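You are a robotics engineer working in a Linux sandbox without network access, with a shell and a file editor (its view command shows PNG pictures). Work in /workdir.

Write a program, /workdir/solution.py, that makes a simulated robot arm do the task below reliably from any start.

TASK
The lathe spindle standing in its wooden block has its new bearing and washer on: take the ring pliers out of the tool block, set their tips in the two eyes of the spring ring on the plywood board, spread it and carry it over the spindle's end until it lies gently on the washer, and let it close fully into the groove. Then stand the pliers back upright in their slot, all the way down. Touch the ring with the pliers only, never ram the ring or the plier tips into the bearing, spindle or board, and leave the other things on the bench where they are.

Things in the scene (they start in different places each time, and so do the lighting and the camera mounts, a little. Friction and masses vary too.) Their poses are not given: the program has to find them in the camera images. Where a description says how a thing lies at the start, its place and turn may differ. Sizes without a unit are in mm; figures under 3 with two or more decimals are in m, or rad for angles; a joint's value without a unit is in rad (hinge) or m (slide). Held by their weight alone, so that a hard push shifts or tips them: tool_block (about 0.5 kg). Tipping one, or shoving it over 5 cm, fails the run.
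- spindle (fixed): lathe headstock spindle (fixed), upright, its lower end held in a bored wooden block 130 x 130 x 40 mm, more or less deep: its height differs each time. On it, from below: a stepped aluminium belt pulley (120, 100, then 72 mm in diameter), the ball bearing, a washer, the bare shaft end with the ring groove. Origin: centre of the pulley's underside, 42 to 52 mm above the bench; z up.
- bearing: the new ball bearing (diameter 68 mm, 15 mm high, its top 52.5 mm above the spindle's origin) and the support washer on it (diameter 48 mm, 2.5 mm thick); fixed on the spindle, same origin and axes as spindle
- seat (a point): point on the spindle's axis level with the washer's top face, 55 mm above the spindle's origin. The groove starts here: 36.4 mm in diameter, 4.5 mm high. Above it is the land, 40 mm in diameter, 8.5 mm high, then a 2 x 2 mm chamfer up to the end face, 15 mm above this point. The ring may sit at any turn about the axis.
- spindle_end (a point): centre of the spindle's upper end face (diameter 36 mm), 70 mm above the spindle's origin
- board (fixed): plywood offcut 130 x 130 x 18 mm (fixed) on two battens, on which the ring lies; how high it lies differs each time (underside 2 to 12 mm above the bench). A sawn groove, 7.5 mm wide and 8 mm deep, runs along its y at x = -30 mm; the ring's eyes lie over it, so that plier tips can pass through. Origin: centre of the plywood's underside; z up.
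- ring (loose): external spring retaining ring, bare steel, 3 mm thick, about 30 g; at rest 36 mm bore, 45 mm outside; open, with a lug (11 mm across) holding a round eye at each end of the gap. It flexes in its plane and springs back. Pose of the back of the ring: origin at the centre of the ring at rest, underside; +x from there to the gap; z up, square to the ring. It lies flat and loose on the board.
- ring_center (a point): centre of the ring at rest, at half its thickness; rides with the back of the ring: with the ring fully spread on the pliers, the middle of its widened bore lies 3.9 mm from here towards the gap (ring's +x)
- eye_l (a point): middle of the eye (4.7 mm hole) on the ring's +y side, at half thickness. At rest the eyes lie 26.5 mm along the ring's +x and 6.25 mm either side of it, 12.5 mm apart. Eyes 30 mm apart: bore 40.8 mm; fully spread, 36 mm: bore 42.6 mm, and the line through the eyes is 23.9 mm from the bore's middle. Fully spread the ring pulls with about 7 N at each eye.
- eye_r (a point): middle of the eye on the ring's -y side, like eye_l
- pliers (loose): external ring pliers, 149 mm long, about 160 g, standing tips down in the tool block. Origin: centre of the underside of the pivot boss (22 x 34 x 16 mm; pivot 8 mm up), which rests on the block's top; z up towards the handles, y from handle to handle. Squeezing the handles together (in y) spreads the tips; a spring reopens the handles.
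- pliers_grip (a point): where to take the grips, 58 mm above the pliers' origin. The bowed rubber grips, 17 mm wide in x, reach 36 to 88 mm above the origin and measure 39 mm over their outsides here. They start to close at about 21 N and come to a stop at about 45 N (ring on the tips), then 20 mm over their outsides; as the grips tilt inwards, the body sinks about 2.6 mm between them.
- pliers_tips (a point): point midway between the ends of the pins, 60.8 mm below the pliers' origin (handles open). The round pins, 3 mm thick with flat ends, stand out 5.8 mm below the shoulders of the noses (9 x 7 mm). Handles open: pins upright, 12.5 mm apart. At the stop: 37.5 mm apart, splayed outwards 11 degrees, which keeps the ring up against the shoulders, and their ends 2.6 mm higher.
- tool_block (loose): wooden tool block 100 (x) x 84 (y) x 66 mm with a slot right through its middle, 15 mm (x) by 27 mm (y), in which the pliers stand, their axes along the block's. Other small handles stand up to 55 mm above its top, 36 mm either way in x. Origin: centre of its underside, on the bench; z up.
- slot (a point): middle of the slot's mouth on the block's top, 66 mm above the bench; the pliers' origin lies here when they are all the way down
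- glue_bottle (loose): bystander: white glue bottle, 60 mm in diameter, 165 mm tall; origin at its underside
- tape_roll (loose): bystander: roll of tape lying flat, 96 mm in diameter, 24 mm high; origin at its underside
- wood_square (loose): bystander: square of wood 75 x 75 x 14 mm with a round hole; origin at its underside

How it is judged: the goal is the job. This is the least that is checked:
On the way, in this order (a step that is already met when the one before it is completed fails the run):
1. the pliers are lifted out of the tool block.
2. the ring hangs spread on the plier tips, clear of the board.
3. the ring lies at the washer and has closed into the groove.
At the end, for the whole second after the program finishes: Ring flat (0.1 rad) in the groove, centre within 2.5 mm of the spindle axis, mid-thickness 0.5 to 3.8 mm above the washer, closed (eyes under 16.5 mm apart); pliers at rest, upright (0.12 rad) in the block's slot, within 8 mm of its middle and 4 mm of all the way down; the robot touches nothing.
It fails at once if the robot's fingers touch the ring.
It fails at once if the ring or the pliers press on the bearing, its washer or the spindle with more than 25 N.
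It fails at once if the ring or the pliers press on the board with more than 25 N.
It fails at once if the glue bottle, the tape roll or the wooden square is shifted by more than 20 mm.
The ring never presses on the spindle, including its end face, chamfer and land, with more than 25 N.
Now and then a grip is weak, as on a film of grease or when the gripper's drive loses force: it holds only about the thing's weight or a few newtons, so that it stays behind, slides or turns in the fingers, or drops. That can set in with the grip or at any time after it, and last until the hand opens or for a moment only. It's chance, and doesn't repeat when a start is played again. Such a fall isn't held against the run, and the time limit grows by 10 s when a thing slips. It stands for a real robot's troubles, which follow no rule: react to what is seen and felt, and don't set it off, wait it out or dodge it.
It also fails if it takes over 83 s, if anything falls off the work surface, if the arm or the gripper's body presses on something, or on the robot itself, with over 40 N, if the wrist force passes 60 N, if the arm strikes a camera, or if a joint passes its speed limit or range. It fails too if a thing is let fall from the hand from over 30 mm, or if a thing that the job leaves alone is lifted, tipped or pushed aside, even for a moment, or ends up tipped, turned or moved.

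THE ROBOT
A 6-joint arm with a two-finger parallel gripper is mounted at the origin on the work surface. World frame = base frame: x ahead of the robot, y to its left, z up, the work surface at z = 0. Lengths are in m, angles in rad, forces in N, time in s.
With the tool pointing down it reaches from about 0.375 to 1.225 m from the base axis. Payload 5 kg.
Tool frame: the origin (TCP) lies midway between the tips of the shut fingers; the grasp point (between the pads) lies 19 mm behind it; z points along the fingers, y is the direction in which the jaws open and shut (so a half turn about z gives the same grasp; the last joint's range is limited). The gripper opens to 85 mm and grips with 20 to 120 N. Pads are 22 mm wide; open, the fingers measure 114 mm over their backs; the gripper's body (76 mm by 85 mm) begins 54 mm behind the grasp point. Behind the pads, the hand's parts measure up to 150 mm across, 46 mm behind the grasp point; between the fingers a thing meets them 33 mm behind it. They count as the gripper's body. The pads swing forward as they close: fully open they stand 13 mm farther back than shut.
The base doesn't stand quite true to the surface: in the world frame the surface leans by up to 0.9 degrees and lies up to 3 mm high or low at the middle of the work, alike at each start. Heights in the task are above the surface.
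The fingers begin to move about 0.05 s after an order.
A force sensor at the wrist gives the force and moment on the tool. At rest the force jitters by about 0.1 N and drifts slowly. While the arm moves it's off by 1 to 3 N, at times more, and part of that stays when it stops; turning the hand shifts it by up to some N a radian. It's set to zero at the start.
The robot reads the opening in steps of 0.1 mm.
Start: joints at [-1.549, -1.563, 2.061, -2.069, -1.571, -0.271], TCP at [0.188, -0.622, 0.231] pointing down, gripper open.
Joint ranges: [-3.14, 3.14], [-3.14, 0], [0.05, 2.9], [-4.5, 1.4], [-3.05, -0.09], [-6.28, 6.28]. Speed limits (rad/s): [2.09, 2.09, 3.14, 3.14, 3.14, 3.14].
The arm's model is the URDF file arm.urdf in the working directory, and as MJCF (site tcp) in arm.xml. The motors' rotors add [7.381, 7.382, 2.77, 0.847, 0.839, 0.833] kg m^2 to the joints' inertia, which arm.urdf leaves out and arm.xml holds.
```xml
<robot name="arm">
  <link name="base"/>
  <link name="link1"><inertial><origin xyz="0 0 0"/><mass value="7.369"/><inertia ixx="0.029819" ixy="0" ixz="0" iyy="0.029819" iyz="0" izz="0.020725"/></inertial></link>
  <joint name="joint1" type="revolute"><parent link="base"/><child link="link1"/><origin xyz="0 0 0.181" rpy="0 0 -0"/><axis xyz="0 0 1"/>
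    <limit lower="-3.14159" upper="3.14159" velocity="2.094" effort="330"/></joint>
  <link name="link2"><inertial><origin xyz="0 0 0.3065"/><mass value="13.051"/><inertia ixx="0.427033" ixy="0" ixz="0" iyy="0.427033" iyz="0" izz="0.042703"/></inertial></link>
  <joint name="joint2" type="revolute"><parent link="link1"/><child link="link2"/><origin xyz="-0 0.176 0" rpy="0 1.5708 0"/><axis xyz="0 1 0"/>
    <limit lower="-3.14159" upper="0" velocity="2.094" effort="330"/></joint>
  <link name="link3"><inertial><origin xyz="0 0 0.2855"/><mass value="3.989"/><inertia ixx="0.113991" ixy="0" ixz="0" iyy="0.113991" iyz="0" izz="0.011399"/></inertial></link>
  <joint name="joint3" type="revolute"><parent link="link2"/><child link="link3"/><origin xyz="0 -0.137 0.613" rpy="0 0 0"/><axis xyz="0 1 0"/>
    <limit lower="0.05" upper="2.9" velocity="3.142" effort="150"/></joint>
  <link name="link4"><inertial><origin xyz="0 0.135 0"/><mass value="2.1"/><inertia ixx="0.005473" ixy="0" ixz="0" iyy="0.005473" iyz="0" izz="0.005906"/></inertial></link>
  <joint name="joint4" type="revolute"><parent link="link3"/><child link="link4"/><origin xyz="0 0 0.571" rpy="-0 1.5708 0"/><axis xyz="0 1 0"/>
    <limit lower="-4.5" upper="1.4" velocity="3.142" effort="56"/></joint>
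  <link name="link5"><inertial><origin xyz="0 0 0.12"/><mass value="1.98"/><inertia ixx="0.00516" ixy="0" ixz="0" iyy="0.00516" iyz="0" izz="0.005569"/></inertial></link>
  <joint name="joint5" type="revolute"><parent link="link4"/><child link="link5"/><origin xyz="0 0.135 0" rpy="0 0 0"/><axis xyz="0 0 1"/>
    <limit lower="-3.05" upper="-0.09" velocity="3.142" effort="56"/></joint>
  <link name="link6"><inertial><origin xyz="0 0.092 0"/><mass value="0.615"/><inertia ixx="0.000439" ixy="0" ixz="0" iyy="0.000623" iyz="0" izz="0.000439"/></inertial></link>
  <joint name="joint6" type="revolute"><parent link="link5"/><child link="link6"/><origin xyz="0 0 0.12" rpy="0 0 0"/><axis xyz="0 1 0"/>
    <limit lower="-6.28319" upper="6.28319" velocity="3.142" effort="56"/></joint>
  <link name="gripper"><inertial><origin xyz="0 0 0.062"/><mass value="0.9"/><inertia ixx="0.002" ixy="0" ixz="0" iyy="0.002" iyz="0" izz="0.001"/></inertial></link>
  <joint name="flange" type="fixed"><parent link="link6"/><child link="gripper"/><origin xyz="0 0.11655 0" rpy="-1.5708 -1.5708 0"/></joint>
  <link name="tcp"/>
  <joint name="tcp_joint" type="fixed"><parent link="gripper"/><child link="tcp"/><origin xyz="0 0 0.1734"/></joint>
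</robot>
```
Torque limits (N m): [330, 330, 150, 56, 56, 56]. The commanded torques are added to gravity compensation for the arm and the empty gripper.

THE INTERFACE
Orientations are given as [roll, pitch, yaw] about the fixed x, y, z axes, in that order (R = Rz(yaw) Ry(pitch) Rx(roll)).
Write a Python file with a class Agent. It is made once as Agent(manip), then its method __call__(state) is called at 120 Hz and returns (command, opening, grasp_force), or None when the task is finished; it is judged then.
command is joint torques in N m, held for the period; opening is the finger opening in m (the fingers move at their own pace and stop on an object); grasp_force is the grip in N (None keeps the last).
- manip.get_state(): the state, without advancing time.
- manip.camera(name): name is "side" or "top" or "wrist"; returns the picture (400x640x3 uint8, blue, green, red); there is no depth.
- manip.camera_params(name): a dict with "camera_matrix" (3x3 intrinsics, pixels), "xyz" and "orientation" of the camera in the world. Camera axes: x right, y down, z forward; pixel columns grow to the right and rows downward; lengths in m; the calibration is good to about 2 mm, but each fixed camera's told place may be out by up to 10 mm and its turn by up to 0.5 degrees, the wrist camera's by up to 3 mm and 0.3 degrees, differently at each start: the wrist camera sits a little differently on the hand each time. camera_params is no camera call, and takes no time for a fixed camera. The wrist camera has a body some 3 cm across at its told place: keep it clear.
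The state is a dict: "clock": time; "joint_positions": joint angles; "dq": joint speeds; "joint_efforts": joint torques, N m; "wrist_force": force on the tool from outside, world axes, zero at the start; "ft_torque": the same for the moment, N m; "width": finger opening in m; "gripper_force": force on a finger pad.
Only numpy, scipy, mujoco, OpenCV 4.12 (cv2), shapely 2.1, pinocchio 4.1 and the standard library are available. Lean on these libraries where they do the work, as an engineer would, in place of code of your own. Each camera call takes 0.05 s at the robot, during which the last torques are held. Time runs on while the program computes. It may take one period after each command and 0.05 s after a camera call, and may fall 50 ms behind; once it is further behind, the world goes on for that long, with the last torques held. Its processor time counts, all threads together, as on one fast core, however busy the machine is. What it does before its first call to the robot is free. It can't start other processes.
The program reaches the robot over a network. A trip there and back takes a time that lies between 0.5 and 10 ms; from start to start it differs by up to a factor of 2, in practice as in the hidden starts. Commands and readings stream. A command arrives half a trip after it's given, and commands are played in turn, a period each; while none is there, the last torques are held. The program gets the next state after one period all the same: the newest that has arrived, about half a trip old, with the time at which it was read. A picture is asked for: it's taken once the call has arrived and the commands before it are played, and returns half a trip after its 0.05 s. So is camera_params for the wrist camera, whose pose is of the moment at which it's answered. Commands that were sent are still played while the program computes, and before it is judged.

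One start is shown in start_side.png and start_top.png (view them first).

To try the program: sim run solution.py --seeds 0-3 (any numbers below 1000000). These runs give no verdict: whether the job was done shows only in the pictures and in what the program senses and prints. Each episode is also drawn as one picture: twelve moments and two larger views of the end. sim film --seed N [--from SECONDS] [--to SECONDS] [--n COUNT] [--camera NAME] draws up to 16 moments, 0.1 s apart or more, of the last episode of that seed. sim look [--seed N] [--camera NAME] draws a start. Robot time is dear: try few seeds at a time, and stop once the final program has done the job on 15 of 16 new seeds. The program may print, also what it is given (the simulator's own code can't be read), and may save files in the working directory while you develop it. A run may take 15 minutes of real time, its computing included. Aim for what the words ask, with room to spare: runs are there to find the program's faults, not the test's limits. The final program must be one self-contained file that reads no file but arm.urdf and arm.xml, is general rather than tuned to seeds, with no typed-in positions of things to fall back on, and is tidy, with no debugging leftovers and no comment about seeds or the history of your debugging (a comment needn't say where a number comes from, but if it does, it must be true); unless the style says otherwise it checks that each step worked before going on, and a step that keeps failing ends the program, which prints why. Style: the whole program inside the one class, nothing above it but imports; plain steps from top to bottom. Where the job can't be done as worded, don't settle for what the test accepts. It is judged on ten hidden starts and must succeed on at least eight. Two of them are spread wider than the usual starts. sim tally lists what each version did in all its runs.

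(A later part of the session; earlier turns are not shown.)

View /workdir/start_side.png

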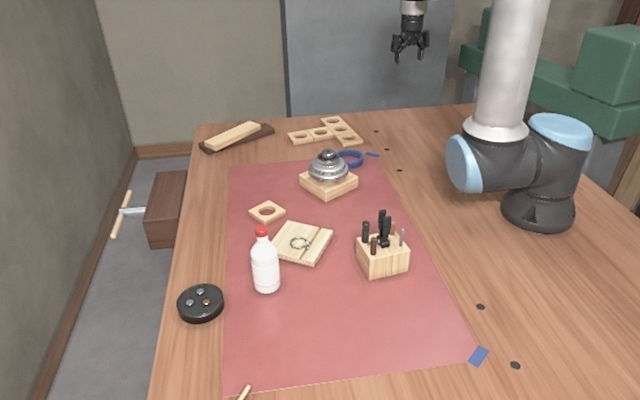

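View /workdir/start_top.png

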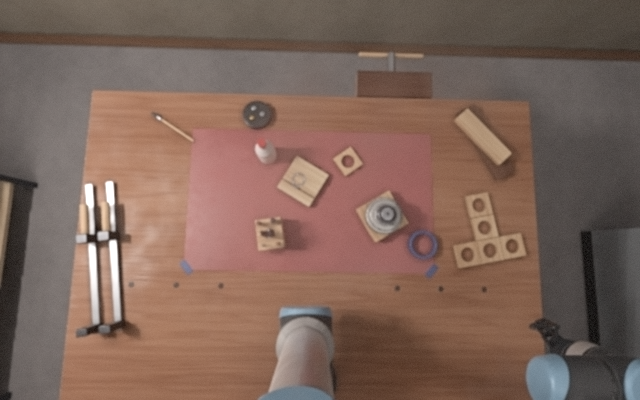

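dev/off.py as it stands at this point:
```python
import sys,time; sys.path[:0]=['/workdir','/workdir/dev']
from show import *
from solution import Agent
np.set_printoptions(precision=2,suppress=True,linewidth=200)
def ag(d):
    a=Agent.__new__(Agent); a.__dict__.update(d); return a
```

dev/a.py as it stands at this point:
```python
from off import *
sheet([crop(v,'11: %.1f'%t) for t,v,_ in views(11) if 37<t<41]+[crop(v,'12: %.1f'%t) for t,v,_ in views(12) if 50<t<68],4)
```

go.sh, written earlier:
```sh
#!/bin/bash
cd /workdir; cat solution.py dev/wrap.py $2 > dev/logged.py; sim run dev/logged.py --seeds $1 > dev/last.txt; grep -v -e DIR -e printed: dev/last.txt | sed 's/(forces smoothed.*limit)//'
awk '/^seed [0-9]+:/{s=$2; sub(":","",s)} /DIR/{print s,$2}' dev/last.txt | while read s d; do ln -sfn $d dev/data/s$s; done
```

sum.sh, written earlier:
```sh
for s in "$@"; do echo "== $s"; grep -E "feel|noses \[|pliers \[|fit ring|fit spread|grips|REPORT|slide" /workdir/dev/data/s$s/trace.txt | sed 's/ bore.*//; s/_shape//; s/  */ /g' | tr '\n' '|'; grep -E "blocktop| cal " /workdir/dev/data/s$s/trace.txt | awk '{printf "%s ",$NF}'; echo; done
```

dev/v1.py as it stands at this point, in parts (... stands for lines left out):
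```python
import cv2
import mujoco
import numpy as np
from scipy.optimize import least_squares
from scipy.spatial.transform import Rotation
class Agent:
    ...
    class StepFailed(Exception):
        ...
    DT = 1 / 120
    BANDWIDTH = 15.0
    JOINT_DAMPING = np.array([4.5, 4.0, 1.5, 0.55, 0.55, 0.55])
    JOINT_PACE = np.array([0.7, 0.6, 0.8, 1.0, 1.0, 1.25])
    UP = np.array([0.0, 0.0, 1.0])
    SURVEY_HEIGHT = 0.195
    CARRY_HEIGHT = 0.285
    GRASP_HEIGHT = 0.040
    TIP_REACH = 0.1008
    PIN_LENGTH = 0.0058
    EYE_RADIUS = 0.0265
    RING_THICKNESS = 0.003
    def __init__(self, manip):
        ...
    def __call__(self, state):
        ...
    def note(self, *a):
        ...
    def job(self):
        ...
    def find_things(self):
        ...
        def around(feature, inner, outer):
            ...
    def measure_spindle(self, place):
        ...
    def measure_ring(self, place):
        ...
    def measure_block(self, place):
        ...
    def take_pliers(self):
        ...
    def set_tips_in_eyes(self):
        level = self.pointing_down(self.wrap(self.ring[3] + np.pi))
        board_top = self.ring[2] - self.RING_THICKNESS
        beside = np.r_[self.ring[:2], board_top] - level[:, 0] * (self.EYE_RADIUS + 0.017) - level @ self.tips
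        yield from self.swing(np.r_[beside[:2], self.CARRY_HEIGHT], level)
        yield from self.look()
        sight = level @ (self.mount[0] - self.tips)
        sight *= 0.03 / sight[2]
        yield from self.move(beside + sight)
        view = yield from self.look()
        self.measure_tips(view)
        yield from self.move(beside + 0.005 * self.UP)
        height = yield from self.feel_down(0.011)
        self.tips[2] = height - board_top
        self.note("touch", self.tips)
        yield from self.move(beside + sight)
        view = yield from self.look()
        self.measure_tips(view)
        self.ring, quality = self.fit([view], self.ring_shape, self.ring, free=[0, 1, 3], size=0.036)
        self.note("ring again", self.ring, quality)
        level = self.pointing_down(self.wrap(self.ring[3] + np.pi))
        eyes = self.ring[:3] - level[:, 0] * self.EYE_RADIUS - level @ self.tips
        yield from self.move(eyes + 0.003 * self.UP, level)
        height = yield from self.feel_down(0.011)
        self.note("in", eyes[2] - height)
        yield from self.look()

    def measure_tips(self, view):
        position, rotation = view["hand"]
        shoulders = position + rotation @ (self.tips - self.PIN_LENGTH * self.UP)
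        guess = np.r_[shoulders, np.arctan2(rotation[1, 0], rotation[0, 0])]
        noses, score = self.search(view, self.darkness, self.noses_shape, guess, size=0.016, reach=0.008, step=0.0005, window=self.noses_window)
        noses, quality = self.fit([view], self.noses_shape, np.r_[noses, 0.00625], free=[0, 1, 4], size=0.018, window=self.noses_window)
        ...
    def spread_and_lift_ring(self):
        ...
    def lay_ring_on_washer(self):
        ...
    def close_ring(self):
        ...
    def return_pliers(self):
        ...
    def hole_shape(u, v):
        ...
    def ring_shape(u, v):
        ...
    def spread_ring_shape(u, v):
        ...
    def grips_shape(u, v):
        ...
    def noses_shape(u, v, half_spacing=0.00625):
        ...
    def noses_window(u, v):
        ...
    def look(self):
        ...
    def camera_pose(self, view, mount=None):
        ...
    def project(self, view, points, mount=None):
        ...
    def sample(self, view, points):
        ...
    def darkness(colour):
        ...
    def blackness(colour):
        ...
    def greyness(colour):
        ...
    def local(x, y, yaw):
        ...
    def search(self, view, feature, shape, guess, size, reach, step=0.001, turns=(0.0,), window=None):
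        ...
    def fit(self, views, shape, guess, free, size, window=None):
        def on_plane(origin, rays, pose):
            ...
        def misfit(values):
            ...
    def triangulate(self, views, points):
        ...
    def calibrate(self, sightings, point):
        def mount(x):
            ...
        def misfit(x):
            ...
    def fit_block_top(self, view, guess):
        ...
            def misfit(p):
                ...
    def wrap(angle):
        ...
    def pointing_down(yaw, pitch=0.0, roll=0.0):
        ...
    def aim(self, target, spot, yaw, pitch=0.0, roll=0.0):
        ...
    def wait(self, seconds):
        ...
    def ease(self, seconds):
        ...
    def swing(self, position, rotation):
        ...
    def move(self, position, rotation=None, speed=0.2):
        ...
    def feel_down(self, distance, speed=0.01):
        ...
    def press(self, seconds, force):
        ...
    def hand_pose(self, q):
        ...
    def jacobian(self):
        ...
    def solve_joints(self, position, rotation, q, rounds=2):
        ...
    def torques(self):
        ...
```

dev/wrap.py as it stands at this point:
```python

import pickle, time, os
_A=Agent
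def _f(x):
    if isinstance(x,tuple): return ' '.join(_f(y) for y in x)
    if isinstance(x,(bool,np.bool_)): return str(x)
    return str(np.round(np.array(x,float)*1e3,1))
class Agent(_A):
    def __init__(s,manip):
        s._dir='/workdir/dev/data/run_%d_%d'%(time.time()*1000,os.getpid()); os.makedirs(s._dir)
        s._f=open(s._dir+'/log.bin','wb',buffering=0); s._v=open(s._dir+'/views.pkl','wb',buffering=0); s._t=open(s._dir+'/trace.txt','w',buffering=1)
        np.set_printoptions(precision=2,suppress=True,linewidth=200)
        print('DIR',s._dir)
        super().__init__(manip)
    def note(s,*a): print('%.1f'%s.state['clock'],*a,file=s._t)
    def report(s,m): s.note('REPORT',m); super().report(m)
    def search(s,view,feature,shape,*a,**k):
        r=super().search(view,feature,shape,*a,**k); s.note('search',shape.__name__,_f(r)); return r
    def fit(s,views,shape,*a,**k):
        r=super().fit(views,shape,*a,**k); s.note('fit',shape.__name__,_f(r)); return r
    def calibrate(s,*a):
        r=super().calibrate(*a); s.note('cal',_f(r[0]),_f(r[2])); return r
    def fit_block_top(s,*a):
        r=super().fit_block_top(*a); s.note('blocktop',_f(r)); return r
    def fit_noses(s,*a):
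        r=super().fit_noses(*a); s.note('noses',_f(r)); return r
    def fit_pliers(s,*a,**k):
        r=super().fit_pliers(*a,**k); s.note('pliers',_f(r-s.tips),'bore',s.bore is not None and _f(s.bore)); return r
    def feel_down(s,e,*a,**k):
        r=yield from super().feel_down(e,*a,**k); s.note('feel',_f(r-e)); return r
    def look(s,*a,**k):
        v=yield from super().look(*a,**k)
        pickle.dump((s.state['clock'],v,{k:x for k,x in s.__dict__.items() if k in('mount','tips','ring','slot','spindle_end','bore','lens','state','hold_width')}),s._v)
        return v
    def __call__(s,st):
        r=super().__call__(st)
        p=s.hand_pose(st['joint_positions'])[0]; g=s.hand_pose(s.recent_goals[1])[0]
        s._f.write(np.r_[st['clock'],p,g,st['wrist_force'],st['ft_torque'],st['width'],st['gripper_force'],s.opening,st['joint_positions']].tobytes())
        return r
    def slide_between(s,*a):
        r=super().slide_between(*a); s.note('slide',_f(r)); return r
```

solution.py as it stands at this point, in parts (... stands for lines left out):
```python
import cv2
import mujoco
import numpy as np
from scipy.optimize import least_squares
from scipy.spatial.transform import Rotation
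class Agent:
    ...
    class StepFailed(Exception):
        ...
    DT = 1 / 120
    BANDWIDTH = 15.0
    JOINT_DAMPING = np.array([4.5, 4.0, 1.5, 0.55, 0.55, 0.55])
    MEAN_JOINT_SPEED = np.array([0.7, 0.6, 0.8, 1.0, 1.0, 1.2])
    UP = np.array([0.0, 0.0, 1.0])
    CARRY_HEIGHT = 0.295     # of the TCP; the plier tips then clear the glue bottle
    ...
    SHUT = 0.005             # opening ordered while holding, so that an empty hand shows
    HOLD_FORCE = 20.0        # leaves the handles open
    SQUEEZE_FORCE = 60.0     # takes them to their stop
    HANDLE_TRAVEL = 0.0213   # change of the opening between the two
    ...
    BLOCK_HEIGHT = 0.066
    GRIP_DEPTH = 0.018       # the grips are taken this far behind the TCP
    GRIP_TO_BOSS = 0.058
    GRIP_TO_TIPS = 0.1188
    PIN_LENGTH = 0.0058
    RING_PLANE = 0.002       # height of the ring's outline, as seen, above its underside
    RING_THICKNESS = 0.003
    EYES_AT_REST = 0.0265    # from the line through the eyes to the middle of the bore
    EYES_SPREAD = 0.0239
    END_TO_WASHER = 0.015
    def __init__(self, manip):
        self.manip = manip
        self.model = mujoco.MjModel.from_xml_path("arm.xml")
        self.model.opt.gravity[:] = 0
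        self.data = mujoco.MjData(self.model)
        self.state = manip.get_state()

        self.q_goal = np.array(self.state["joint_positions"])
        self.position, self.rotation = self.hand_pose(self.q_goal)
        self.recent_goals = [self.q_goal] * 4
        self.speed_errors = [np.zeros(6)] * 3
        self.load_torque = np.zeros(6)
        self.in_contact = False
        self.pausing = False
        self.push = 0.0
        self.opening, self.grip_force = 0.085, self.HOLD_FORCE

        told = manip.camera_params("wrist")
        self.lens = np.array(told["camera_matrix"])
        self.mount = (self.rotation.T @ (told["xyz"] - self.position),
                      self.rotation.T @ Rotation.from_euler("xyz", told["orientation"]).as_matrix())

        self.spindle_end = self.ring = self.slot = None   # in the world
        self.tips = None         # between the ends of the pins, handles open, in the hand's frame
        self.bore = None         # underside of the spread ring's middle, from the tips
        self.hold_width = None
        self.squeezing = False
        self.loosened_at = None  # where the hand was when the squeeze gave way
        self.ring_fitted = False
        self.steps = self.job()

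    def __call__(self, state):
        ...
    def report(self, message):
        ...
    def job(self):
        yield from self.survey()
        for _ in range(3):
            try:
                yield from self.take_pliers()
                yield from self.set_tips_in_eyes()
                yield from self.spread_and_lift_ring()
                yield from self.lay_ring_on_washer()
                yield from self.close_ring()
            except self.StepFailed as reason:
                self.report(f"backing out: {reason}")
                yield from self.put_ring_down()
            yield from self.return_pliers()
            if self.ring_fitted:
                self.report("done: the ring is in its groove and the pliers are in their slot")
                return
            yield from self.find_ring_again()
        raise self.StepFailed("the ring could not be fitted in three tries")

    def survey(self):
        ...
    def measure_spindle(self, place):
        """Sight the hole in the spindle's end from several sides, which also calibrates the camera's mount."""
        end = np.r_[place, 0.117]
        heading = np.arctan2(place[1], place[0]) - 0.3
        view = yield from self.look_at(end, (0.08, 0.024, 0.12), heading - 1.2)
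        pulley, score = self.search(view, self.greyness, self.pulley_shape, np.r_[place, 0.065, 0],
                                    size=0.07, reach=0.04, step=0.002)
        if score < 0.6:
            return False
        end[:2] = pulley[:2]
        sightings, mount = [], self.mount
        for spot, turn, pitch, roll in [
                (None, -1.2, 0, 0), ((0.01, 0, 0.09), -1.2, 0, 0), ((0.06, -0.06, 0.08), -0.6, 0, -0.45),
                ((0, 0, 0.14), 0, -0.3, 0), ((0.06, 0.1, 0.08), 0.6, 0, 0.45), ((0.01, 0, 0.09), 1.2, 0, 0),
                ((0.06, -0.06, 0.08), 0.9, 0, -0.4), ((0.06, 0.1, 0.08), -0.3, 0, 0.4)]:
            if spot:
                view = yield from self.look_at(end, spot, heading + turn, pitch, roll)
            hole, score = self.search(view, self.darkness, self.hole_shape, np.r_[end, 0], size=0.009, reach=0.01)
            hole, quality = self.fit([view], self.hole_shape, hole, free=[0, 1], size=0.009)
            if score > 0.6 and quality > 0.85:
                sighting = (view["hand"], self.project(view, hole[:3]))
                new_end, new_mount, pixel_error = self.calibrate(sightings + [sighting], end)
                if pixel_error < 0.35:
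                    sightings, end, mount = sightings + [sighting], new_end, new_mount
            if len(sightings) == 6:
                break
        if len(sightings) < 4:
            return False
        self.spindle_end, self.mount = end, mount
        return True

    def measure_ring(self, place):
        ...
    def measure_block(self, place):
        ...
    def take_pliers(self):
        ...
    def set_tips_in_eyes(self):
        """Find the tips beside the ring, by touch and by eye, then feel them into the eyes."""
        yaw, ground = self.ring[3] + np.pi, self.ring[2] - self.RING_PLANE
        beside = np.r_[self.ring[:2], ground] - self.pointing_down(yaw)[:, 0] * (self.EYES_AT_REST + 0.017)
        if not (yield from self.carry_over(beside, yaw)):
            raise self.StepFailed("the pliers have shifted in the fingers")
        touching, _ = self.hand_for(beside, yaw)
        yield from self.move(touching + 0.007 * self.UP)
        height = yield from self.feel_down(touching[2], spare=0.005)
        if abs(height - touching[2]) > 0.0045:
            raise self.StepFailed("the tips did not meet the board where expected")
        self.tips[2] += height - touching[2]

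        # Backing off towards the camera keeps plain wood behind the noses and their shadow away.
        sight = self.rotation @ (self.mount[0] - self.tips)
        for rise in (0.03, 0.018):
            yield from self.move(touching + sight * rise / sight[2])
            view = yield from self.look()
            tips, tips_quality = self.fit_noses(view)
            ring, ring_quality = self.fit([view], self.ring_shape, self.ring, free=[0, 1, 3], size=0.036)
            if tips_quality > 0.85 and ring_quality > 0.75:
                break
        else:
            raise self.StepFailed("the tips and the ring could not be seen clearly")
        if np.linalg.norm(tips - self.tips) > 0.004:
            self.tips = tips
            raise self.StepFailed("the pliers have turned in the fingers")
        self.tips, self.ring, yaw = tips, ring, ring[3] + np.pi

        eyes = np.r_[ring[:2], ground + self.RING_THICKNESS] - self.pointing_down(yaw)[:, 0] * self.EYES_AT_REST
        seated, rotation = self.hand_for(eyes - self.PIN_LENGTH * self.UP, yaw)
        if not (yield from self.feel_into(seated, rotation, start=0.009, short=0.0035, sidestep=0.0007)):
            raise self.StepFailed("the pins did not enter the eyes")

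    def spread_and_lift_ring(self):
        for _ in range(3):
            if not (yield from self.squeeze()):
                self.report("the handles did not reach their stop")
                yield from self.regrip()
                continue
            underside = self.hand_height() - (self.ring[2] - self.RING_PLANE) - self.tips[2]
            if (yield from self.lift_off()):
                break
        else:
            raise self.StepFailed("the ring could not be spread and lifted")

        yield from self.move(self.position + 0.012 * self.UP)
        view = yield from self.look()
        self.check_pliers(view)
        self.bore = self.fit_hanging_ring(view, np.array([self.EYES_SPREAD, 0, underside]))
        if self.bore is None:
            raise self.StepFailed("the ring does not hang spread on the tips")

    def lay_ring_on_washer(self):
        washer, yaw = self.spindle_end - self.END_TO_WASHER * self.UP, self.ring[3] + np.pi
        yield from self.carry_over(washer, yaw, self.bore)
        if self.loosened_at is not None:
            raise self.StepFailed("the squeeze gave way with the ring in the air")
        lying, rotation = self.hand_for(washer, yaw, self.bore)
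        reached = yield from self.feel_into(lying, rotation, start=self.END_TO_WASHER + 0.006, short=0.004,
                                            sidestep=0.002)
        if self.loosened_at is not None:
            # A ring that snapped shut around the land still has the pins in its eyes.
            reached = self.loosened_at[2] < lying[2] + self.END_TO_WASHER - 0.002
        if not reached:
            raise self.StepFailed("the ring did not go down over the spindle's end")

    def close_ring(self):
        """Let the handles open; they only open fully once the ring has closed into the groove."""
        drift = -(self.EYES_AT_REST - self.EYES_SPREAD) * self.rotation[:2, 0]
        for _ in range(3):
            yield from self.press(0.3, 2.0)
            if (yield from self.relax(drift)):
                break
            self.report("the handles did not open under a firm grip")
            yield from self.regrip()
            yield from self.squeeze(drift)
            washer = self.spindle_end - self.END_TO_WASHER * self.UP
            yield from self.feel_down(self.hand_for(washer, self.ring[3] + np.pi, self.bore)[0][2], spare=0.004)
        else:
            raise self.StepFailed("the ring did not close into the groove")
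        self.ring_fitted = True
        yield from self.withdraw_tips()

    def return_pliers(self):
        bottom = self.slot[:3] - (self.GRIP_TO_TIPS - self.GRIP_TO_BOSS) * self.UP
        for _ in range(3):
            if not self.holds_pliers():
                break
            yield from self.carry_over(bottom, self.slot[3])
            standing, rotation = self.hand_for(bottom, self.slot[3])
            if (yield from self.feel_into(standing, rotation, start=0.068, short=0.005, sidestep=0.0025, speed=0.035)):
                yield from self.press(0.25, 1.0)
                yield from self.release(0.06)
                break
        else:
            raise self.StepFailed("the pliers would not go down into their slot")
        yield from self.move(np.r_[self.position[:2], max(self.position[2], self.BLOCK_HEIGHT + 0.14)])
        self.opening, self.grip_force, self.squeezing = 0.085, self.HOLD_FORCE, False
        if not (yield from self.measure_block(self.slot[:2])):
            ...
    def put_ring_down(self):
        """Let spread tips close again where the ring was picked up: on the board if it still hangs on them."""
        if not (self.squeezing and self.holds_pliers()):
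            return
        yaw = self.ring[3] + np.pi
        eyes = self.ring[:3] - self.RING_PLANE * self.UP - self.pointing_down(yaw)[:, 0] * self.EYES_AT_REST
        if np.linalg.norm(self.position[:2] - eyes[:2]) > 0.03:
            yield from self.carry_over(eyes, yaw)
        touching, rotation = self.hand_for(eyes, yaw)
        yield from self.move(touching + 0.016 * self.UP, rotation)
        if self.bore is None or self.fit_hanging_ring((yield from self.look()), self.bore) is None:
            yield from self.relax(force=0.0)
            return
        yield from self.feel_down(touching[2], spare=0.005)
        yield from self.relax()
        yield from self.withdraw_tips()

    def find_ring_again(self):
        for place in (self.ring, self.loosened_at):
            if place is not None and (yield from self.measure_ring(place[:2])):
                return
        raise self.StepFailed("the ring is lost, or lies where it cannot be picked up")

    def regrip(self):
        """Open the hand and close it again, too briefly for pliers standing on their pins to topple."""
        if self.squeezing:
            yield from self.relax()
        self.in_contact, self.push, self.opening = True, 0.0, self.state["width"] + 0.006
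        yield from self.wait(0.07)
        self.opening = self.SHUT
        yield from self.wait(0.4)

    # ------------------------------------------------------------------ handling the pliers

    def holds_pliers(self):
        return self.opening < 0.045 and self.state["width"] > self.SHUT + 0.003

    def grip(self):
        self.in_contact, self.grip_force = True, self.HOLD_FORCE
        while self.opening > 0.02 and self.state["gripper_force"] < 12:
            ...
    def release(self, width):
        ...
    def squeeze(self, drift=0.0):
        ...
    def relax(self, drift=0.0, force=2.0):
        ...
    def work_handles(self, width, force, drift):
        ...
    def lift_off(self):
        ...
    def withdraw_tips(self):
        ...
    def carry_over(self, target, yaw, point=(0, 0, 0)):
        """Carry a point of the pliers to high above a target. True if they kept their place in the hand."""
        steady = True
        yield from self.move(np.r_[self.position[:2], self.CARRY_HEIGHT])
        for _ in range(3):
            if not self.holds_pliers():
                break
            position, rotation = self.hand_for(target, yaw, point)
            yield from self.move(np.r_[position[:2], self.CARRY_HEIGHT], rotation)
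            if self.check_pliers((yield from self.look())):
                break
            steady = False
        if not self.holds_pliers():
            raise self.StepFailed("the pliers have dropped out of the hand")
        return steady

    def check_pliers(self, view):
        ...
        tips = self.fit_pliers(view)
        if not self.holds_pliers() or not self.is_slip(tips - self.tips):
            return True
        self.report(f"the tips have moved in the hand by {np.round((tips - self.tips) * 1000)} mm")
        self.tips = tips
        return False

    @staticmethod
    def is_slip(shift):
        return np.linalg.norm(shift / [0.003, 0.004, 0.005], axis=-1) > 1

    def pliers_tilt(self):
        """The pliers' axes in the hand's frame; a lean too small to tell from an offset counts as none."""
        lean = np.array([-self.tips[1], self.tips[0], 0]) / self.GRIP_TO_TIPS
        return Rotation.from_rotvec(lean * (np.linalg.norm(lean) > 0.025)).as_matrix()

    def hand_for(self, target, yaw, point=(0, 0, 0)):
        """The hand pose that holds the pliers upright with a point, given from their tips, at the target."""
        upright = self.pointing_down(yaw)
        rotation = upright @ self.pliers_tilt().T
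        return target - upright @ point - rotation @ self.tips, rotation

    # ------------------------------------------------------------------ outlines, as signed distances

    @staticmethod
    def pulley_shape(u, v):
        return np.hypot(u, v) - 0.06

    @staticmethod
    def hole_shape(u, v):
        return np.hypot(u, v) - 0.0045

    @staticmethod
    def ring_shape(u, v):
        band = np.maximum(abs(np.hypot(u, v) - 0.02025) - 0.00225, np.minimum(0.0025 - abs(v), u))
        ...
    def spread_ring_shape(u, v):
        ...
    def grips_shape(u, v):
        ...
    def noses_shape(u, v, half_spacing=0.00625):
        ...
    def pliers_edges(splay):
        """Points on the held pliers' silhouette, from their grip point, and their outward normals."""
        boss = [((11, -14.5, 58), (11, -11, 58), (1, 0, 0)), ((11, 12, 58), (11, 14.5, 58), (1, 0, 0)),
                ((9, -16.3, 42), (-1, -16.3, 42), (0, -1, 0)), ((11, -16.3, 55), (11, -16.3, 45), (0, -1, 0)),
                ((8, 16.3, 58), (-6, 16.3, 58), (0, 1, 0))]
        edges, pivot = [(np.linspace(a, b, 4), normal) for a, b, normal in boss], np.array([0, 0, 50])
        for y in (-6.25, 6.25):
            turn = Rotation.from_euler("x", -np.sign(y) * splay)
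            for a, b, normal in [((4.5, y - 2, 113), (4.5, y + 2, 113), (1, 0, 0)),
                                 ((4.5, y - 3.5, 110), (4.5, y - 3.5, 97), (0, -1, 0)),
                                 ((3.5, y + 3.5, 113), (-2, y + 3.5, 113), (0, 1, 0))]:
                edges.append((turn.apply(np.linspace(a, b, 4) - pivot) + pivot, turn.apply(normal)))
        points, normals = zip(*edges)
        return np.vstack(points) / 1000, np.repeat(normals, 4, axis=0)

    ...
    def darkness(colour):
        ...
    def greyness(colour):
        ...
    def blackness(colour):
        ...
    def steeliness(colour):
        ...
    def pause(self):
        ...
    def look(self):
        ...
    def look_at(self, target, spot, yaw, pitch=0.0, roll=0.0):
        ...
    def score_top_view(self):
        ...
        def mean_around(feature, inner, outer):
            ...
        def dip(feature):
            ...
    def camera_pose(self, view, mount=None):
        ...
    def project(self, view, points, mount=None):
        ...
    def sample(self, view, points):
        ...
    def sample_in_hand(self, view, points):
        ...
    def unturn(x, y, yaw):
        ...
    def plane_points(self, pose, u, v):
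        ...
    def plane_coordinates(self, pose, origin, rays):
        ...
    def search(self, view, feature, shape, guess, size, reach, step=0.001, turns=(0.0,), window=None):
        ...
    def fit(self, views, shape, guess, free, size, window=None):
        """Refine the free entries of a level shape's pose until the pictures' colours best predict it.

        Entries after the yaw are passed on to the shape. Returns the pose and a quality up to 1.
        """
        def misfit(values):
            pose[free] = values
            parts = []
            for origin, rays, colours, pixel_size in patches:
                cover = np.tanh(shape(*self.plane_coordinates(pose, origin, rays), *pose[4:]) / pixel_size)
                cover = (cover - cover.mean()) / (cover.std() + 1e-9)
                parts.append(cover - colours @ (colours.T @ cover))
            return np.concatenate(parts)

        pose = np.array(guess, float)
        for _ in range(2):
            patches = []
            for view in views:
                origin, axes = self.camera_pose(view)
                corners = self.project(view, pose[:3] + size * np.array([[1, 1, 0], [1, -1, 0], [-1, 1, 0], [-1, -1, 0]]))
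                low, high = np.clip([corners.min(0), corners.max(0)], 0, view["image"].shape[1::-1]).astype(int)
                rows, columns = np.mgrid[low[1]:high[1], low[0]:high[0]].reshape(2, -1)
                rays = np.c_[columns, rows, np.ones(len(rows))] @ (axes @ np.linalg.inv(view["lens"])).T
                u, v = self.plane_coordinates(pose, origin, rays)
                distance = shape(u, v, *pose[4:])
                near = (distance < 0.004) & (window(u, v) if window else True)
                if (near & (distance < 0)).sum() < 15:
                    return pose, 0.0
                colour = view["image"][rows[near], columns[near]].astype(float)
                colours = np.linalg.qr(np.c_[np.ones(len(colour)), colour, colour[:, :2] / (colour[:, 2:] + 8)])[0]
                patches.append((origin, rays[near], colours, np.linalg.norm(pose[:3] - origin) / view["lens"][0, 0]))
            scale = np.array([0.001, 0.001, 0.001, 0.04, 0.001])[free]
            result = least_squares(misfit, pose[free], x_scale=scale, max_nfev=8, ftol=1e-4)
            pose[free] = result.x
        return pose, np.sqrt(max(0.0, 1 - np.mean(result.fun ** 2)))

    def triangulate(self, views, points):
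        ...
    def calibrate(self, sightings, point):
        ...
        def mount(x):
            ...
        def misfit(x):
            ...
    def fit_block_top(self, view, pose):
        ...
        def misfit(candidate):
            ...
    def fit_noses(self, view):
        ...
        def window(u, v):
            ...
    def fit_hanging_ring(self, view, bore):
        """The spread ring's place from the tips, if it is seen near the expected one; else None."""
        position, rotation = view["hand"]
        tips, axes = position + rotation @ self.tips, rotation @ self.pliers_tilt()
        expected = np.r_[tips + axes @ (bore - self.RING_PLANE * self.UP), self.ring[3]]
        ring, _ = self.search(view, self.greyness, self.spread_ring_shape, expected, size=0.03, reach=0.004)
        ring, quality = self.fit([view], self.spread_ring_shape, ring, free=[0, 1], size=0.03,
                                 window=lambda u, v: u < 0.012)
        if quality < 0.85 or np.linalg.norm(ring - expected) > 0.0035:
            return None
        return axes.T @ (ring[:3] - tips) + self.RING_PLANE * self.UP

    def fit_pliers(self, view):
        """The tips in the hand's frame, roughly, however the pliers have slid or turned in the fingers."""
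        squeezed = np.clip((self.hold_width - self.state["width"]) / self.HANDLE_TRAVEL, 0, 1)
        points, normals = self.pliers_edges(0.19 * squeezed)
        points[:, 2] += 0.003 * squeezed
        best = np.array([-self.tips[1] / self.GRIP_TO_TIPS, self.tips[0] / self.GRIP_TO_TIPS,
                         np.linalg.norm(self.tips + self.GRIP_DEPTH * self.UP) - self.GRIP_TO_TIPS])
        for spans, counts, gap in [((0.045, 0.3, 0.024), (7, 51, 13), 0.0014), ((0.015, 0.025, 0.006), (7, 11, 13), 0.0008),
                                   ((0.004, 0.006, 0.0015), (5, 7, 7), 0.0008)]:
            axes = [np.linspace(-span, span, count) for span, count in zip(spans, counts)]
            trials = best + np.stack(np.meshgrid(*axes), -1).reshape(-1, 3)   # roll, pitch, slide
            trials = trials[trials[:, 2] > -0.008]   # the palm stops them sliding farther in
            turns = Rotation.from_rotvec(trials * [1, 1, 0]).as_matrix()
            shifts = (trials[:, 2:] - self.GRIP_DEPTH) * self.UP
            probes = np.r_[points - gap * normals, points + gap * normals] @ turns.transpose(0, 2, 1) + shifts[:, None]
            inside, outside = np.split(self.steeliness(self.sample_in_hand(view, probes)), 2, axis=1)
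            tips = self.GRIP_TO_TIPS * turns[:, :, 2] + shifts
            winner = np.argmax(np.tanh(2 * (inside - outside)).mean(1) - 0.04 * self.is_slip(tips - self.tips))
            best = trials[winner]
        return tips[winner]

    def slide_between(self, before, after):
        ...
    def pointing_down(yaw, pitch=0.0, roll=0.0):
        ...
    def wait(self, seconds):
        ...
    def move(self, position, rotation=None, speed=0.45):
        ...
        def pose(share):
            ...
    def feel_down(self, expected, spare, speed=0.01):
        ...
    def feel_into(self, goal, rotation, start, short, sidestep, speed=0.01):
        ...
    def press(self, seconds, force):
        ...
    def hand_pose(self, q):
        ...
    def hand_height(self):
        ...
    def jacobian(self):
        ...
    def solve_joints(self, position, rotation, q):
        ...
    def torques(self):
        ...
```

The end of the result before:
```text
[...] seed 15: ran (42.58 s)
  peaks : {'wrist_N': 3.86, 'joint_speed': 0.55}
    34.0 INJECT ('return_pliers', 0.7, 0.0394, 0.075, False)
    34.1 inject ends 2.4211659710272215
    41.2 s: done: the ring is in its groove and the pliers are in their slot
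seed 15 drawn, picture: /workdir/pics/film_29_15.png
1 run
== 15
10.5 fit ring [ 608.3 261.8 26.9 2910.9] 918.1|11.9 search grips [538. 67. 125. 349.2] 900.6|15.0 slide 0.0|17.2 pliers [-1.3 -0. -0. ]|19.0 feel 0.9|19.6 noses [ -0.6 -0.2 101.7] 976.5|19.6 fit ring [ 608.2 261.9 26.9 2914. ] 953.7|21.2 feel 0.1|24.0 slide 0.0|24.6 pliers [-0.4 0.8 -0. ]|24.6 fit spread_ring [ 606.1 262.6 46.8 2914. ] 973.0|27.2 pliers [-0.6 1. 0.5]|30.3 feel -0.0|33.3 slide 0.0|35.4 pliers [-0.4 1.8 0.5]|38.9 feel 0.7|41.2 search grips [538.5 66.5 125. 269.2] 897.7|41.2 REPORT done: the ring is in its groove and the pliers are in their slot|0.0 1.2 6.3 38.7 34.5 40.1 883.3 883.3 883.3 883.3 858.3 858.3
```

```bash
cd /workdir; cat > dev/a.py <<'E'
from off import *
ims=[]
def eyes(h): return lambda u,v: np.hypot(u,abs(v)-h)-.002
def win(h): return lambda u,v: np.hypot(u,abs(v)-h)<.0045
for s in (0,2,3,4,5,6,7,8,9,10):
    V=views(s); a=ag(V[-1][2]); row=[]
    for i in (21 if s>4 else 19,1,5):
        v=V[i][1]; R=v['hand'][1]; yaw=np.arctan2(R[1,0],R[0,0])+np.pi
        g=np.r_[a.spindle_end-[0,0,.0125]-R[:,0]*.0265,yaw]
        r=max([(a.search(v,a.darkness,eyes(h),g,size=.013,reach=.002,step=.0005,window=win(h))[1],h) for h in (.0063,.007,.0077)])
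        row.append((round(float(r[0]),2),r[1]))
        ax=np.arange(-.016,.016,.0002)
        if i!=5: ims.append(a.sample(v,a.plane_points(g,ax[:,None],ax)).astype(np.uint8))
    print(s,row)
sheet(ims[0::2]+ims[1::2],10)
E
python3 dev/a.py
```

View /workdir/pics/m.png

```text
0 [(0.79, 0.007), (0.51, 0.0077), (0.48, 0.007)]
2 [(0.77, 0.007), (0.48, 0.007), (0.51, 0.007)]
3 [(0.92, 0.007), (0.51, 0.0077), (0.51, 0.007)]
4 [(0.92, 0.007), (0.49, 0.007), (0.5, 0.0077)]
5 [(0.82, 0.007), (0.51, 0.007), (0.51, 0.0077)]
6 [(0.89, 0.007), (0.52, 0.007), (0.51, 0.007)]
7 [(0.81, 0.007), (0.53, 0.007), (0.47, 0.007)]
8 [(0.9, 0.007), (0.49, 0.0077), (0.51, 0.007)]
9 [(0.68, 0.007), (0.51, 0.007), (0.47, 0.0077)]
10 [(0.81, 0.007), (0.47, 0.0063), (0.47, 0.007)]
```

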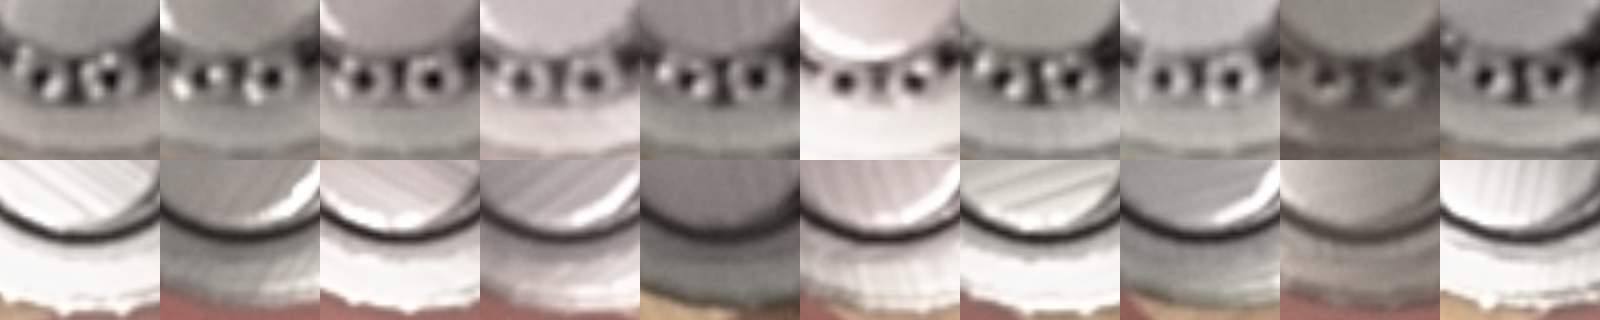

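```bash
cd /workdir; python3 - <<'E'
s=open('solution.py').read()
def rep(a,b):
    global s
    assert s.count(a)==1,a
    s=s.replace(a,b)
rep('''        self.ring_fitted = True
        yield from self.withdraw_tips()
''','''        yield from self.withdraw_tips()

    def check_ring_is_seated(self):
        """A ring closed in the groove shows its eyes side by side next to the shaft."""
        yaw = self.ring[3] + np.pi
        eyes = (self.spindle_end - (self.END_TO_WASHER - self.RING_THICKNESS) * self.UP
                - self.pointing_down(yaw)[:, 0] * self.EYES_AT_REST)
        for height in (self.CARRY_HEIGHT, self.CARRY_HEIGHT - 0.025):
            yield from self.move(np.r_[self.position[:2], height])
            view = yield from self.look()
            _, score = self.search(view, self.darkness, self.seated_eyes_shape, np.r_[eyes, self.ring[3]],
                                   size=0.013, reach=0.002, step=0.0005, turns=(-0.1, 0, 0.1),
                                   window=lambda u, v: self.seated_eyes_shape(u, v) < 0.0025)
            if score > 0.59:
                self.ring_fitted = True
                return
        raise self.StepFailed("the ring is not seen closed in the groove")
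''')
rep('''                yield from self.close_ring()
''','''                yield from self.close_ring()
                yield from self.check_ring_is_seated()
''')
rep('''    @staticmethod
    def grips_shape''','''    @staticmethod
    def seated_eyes_shape(u, v):
        return np.hypot(u, abs(v) - 0.007) - 0.002

    @staticmethod
    def grips_shape''')
rep('''        yield from self.move(np.r_[self.position[:2], self.CARRY_HEIGHT])
        for _ in range(3):''','''        if self.position[2] < self.CARRY_HEIGHT - 0.001:
            yield from self.move(np.r_[self.position[:2], self.CARRY_HEIGHT])
        for _ in range(3):''')
open('solution.py','w').write(s)
E
sed -i 's/|grips|/|grips|seated|/' dev/sum.sh
(cat dev/inj_base.py; cat <<'E'
FAULTS=[('return_pliers',0.4,0.0402,0.07,False)]
_C=Agent
class Agent(_C):
    def feel_into(s,goal,rotation,start,short,sidestep,speed=.01):
        if sidestep<.001:
            for ax in (0,1):
                row=[]
                for d in (-1.2,1.2,-.9,.9,-.6,.6):
                    above=goal+.0075*s.UP+rotation[:,ax]*d*1e-3
                    yield from s.move(above,rotation)
                    h=yield from s.feel_down(goal[2]+.0042,0)
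                    row.append((d,round(float(goal[2]+.0058-h)*1e3,1)))
                    yield from s.move(above)
                print('axis',ax,sorted(row))
        return (yield from super().feel_into(goal,rotation,start,short,sidestep,speed))
E
) > dev/inj.py; dev/go.sh 16 dev/inj.py; bash dev/sum.sh 16
```

```text
seed 16: ran (54.41 s)
  peaks : {'wrist_N': 4.01, 'joint_speed': 0.63}
    axis 0 [(-1.2, 1.6), (-0.9, 1.6), (-0.6, 1.6), (0.6, 1.6), (0.9, 1.6), (1.2, 1.6)]
    axis 1 [(-1.2, 1.6), (-0.9, 1.5), (-0.6, 1.6), (0.6, 1.6), (0.9, 1.6), (1.2, 1.6)]
    51.7 INJECT ('return_pliers', 0.4, 0.0402, 0.07, False)
    51.8 inject ends 0.010401675291973334
    53.0 s: giving up: the pliers have dropped out of the hand
seed 16 drawn, picture: /workdir/pics/film_30_16.png
1 run
== 16
11.3 fit ring [ 618.2 -39. 28.6 3667.2] 887.4|13.1 search grips [ 450. -198. 125. 109.2] 882.3|16.2 slide 0.0|18.3 pliers [-1.5 0.2 0.5]|20.2 feel 0.6|20.8 noses [ -0.7 0. 101.4] 964.5|20.8 fit ring [ 618. -39.2 28.6 3655.8] 910.1|21.9 feel 0.0|23.2 feel 0.0|24.6 feel 0.0|25.9 feel 0.0|27.3 feel 0.0|28.6 feel 0.0|30.0 feel 0.0|31.3 feel -0.0|32.7 feel 0.1|34.0 feel 0.0|35.4 feel 0.0|36.7 feel 0.0|38.6 feel 0.1|41.4 slide 0.0|42.0 pliers [ 0. 0.2 -0. ]|42.0 fit spread_ring [ 615.8 -40.7 48.6 3655.8] 959.2|44.3 pliers [-0.8 -0.2 1.5]|47.4 feel 0.2|50.4 slide 0.0|51.3 search seated_eyes [ 556.1 291.8 107.6 3655.8] 652.2|53.0 pliers [30.1 -5.3 7.2]|53.0 REPORT giving up: the pliers have dropped out of the hand|0.0 8.0 6.2 11.2 17.7 20.1 783.3 850.0 875.0
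```

```bash
cd /workdir; python3 - <<'E'
s=open('solution.py').read()
def rep(a,b):
    global s
    assert s.count(a)==1,a
    s=s.replace(a,b)
rep('''            tips, tips_quality = self.fit_noses(view)
            ring, ring_quality = self.fit([view], self.ring_shape, self.ring, free=[0, 1, 3], size=0.036)
            if tips_quality > 0.85 and ring_quality > 0.75:
                break
        else:
            raise self.StepFailed("the tips and the ring could not be seen clearly")
        if np.linalg.norm(tips - self.tips) > 0.004:
            self.tips = tips
            raise self.StepFailed("the pliers have turned in the fingers")
        self.tips, self.ring, yaw = tips, ring, ring[3] + np.pi

        eyes = np.r_[ring[:2], ground + self.RING_THICKNESS] - self.pointing_down(yaw)[:, 0] * self.EYES_AT_REST
        seated, rotation = self.hand_for(eyes - self.PIN_LENGTH * self.UP, yaw)
''','''            ring, quality = self.fit([view], self.ring_shape, self.ring, free=[0, 1, 3], size=0.036)
            if quality > 0.75:
                self.ring = ring
            tips, quality = self.fit_noses(view)
            if quality > 0.85:
                break
        else:
            raise self.StepFailed("the tips could not be seen clearly")
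        shift, self.tips = np.linalg.norm(tips - self.tips), tips
        if shift > 0.004:
            raise self.StepFailed("the pliers have turned in the fingers")

        depth = self.PIN_LENGTH - self.RING_THICKNESS
        seated, rotation = self.hand_for(self.ground_at_eyes() - depth * self.UP, self.ring_heading())
''')
rep('''        yaw, ground = self.ring[3] + np.pi, self.ring[2] - self.RING_PLANE
        beside = np.r_[self.ring[:2], ground] - self.pointing_down(yaw)[:, 0] * (self.EYES_AT_REST + 0.017)
''','''        yaw = self.ring_heading()
        beside = self.ground_at_eyes() - 0.017 * self.pointing_down(yaw)[:, 0]
''')
rep("self.hand_height() - (self.ring[2] - self.RING_PLANE) - self.tips[2]","self.hand_height() - self.ground_at_eyes()[2] - self.tips[2]")
rep('''        washer, yaw = self.spindle_end - self.END_TO_WASHER * self.UP, self.ring[3] + np.pi
        yield from self.carry_over(washer, yaw, self.bore)
''','''        yield from self.carry_over(self.seat, self.ring_heading(), self.bore)
''')
rep("self.hand_for(washer, yaw, self.bore)","self.hand_for(self.seat, self.ring_heading(), self.bore)")
rep('''            washer = self.spindle_end - self.END_TO_WASHER * self.UP
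            yield from self.feel_down(self.hand_for(washer, self.ring[3] + np.pi, self.bore)[0][2], spare=0.004)
''','''            lying, _ = self.hand_for(self.seat, self.ring_heading(), self.bore)
            yield from self.feel_down(lying[2], spare=0.004)
''')
rep('''        yaw = self.ring[3] + np.pi
        eyes = (self.spindle_end - (self.END_TO_WASHER - self.RING_THICKNESS) * self.UP
                - self.pointing_down(yaw)[:, 0] * self.EYES_AT_REST)
''','''        eyes = self.plane_points(np.r_[self.seat + self.RING_THICKNESS * self.UP, self.ring[3]], self.EYES_AT_REST, 0)
''')
rep('''        yaw = self.ring[3] + np.pi
        eyes = self.ring[:3] - self.RING_PLANE * self.UP - self.pointing_down(yaw)[:, 0] * self.EYES_AT_REST
''','''        eyes, yaw = self.ground_at_eyes(), self.ring_heading()
''')
rep("self.spindle_end, self.mount = end, mount","self.seat, self.mount = end - self.END_TO_WASHER * self.UP, mount")
rep("self.spindle_end = self.ring = self.slot = None   # in the world","self.seat = None         # on the spindle's axis, level with the washer's top\n        self.ring = None         # pose of the ring where it lies\n        self.slot = None         # pose of the slot's mouth")
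rep('''    def holds_pliers(self):''','''    def ring_heading(self):
        """The hand's yaw that has the ring on the camera's side of the tips."""
        return self.ring[3] + np.pi

    def ground_at_eyes(self):
        """The point midway between the lying ring's eyes, level with its underside."""
        return self.plane_points(self.ring, self.EYES_AT_REST, 0) - self.RING_PLANE * self.UP

    def holds_pliers(self):''')
rep("if quality < 0.85 or np.linalg.norm(ring - expected)","if quality < 0.7 or np.linalg.norm(ring - expected)")
rep('''                corners = self.project(view, pose[:3] + size * np.array([[1, 1, 0], [1, -1, 0], [-1, 1, 0], [-1, -1, 0]]))
''','''                corners = self.project(view, pose[:3] + size * square)
''')
rep('''        pose = np.array(guess, float)
        for _ in range(2):''','''        pose, square = np.array(guess, float), np.array([[1, 1, 0], [1, -1, 0], [-1, 1, 0], [-1, -1, 0]])
        for _ in range(2):''')
rep('''(7, 51, 13), 0.0014), ((0.015, 0.025, 0.006), (7, 11, 13), 0.0008),
''','''(7, 51, 13), 0.0014),
                                   ((0.015, 0.025, 0.006), (7, 11, 13), 0.0008),
''')
rep('''        """Points on the held pliers' silhouette, from their grip point, and their outward normals."""''','''        """Points on the held pliers' silhouette, from their grip point, and their outward normals.

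        Each edge is listed in mm as (start, end, normal), with z towards the tips.
        """''')
open('solution.py','w').write(s)
E
awk 'length>120' solution.py; wc -l solution.py; sed -i "s/'spindle_end'/'seat'/" dev/wrap.py
cat > dev/a.py <<'E'
from off import *
class M:
    def get_state(s): return dict(joint_positions=np.array([-1.549,-1.563,2.061,-2.069,-1.571,-0.271]))
    def camera_params(s,n): return dict(camera_matrix=np.eye(3),xyz=np.zeros(3),orientation=np.zeros(3))
rng=np.random.default_rng(0); lo=np.full(6,9.);hi=-lo; vmax=np.zeros(6); zmin=9
for n in range(40):
    a=Agent(M()); P=[np.array([rng.choice([.37,.5,.76]),rng.choice([-.46,0,.46])]) for _ in range(3)]; T=[]
    h=np.arctan2(*P[0][::-1])-.3; e=np.r_[P[0],.11]
    for spot,turn,pi,ro in [((.08,.024,.12),-1.2,0,0),((0.01,0,0.09),-1.2,0,0),((0.06,-0.06,0.08),-0.6,0,-0.45),((0,0,0.14),0,-0.3,0),((0.06,0.1,0.08),0.6,0,0.45),((0.01,0,0.09),1.2,0,0),((0.06,-0.06,0.08),0.9,0,-0.4),((0.06,0.1,0.08),-0.3,0,0.4)]:
        R=a.pointing_down(h+turn,pi,ro); T.append((e-R@spot,R))
    h=np.arctan2(*P[1][::-1])-.3
    for ro in (.4,-.4): R=a.pointing_down(h,0,ro); T.append((np.r_[P[1],.02]-R@[.04,0,.205],R))
    R=a.pointing_down(0); T.append((np.r_[P[2],.066]-R@[.081,.024,.14],R))
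    yb,yr=rng.uniform(-1.2,1.2),rng.uniform(-1.6,1.6)
    for p,y,z in ((P[2],yb,.21),(P[2],yb,.1),(P[2],yb,.295),(P[1]-[.03,0],yr,.295),(P[1]-[.03,0],yr,.12),(P[1],yr,.295),(P[0],yr,.295),(P[2],yb,.295)): T.append((np.r_[p,z],a.pointing_down(y)))
    Q=[a.q_goal]
    for k,(p,R) in enumerate(T):
        for _ in a.move(p,R):
            Q.append(a.q_goal)
            if k<11: zmin=min(zmin,a.position[2])
    Q=np.array(Q); lo=np.minimum(lo,Q.min(0)); hi=np.maximum(hi,Q.max(0)); vmax=np.maximum(vmax,abs(np.diff(Q,axis=0)).max(0)*120)
print(lo,hi,vmax/[2.09,2.09,3.14,3.14,3.14,3.14],zmin)
E
python3 dev/a.py
```

```text
908 solution.py
[-1.57 -2.39  1.26 -2.55 -1.95 -2.31] [ 0.93 -1.01  2.69 -1.41 -1.17  1.92] [0.63 0.44 0.3  0.36 0.46 0.72] 0.2
```

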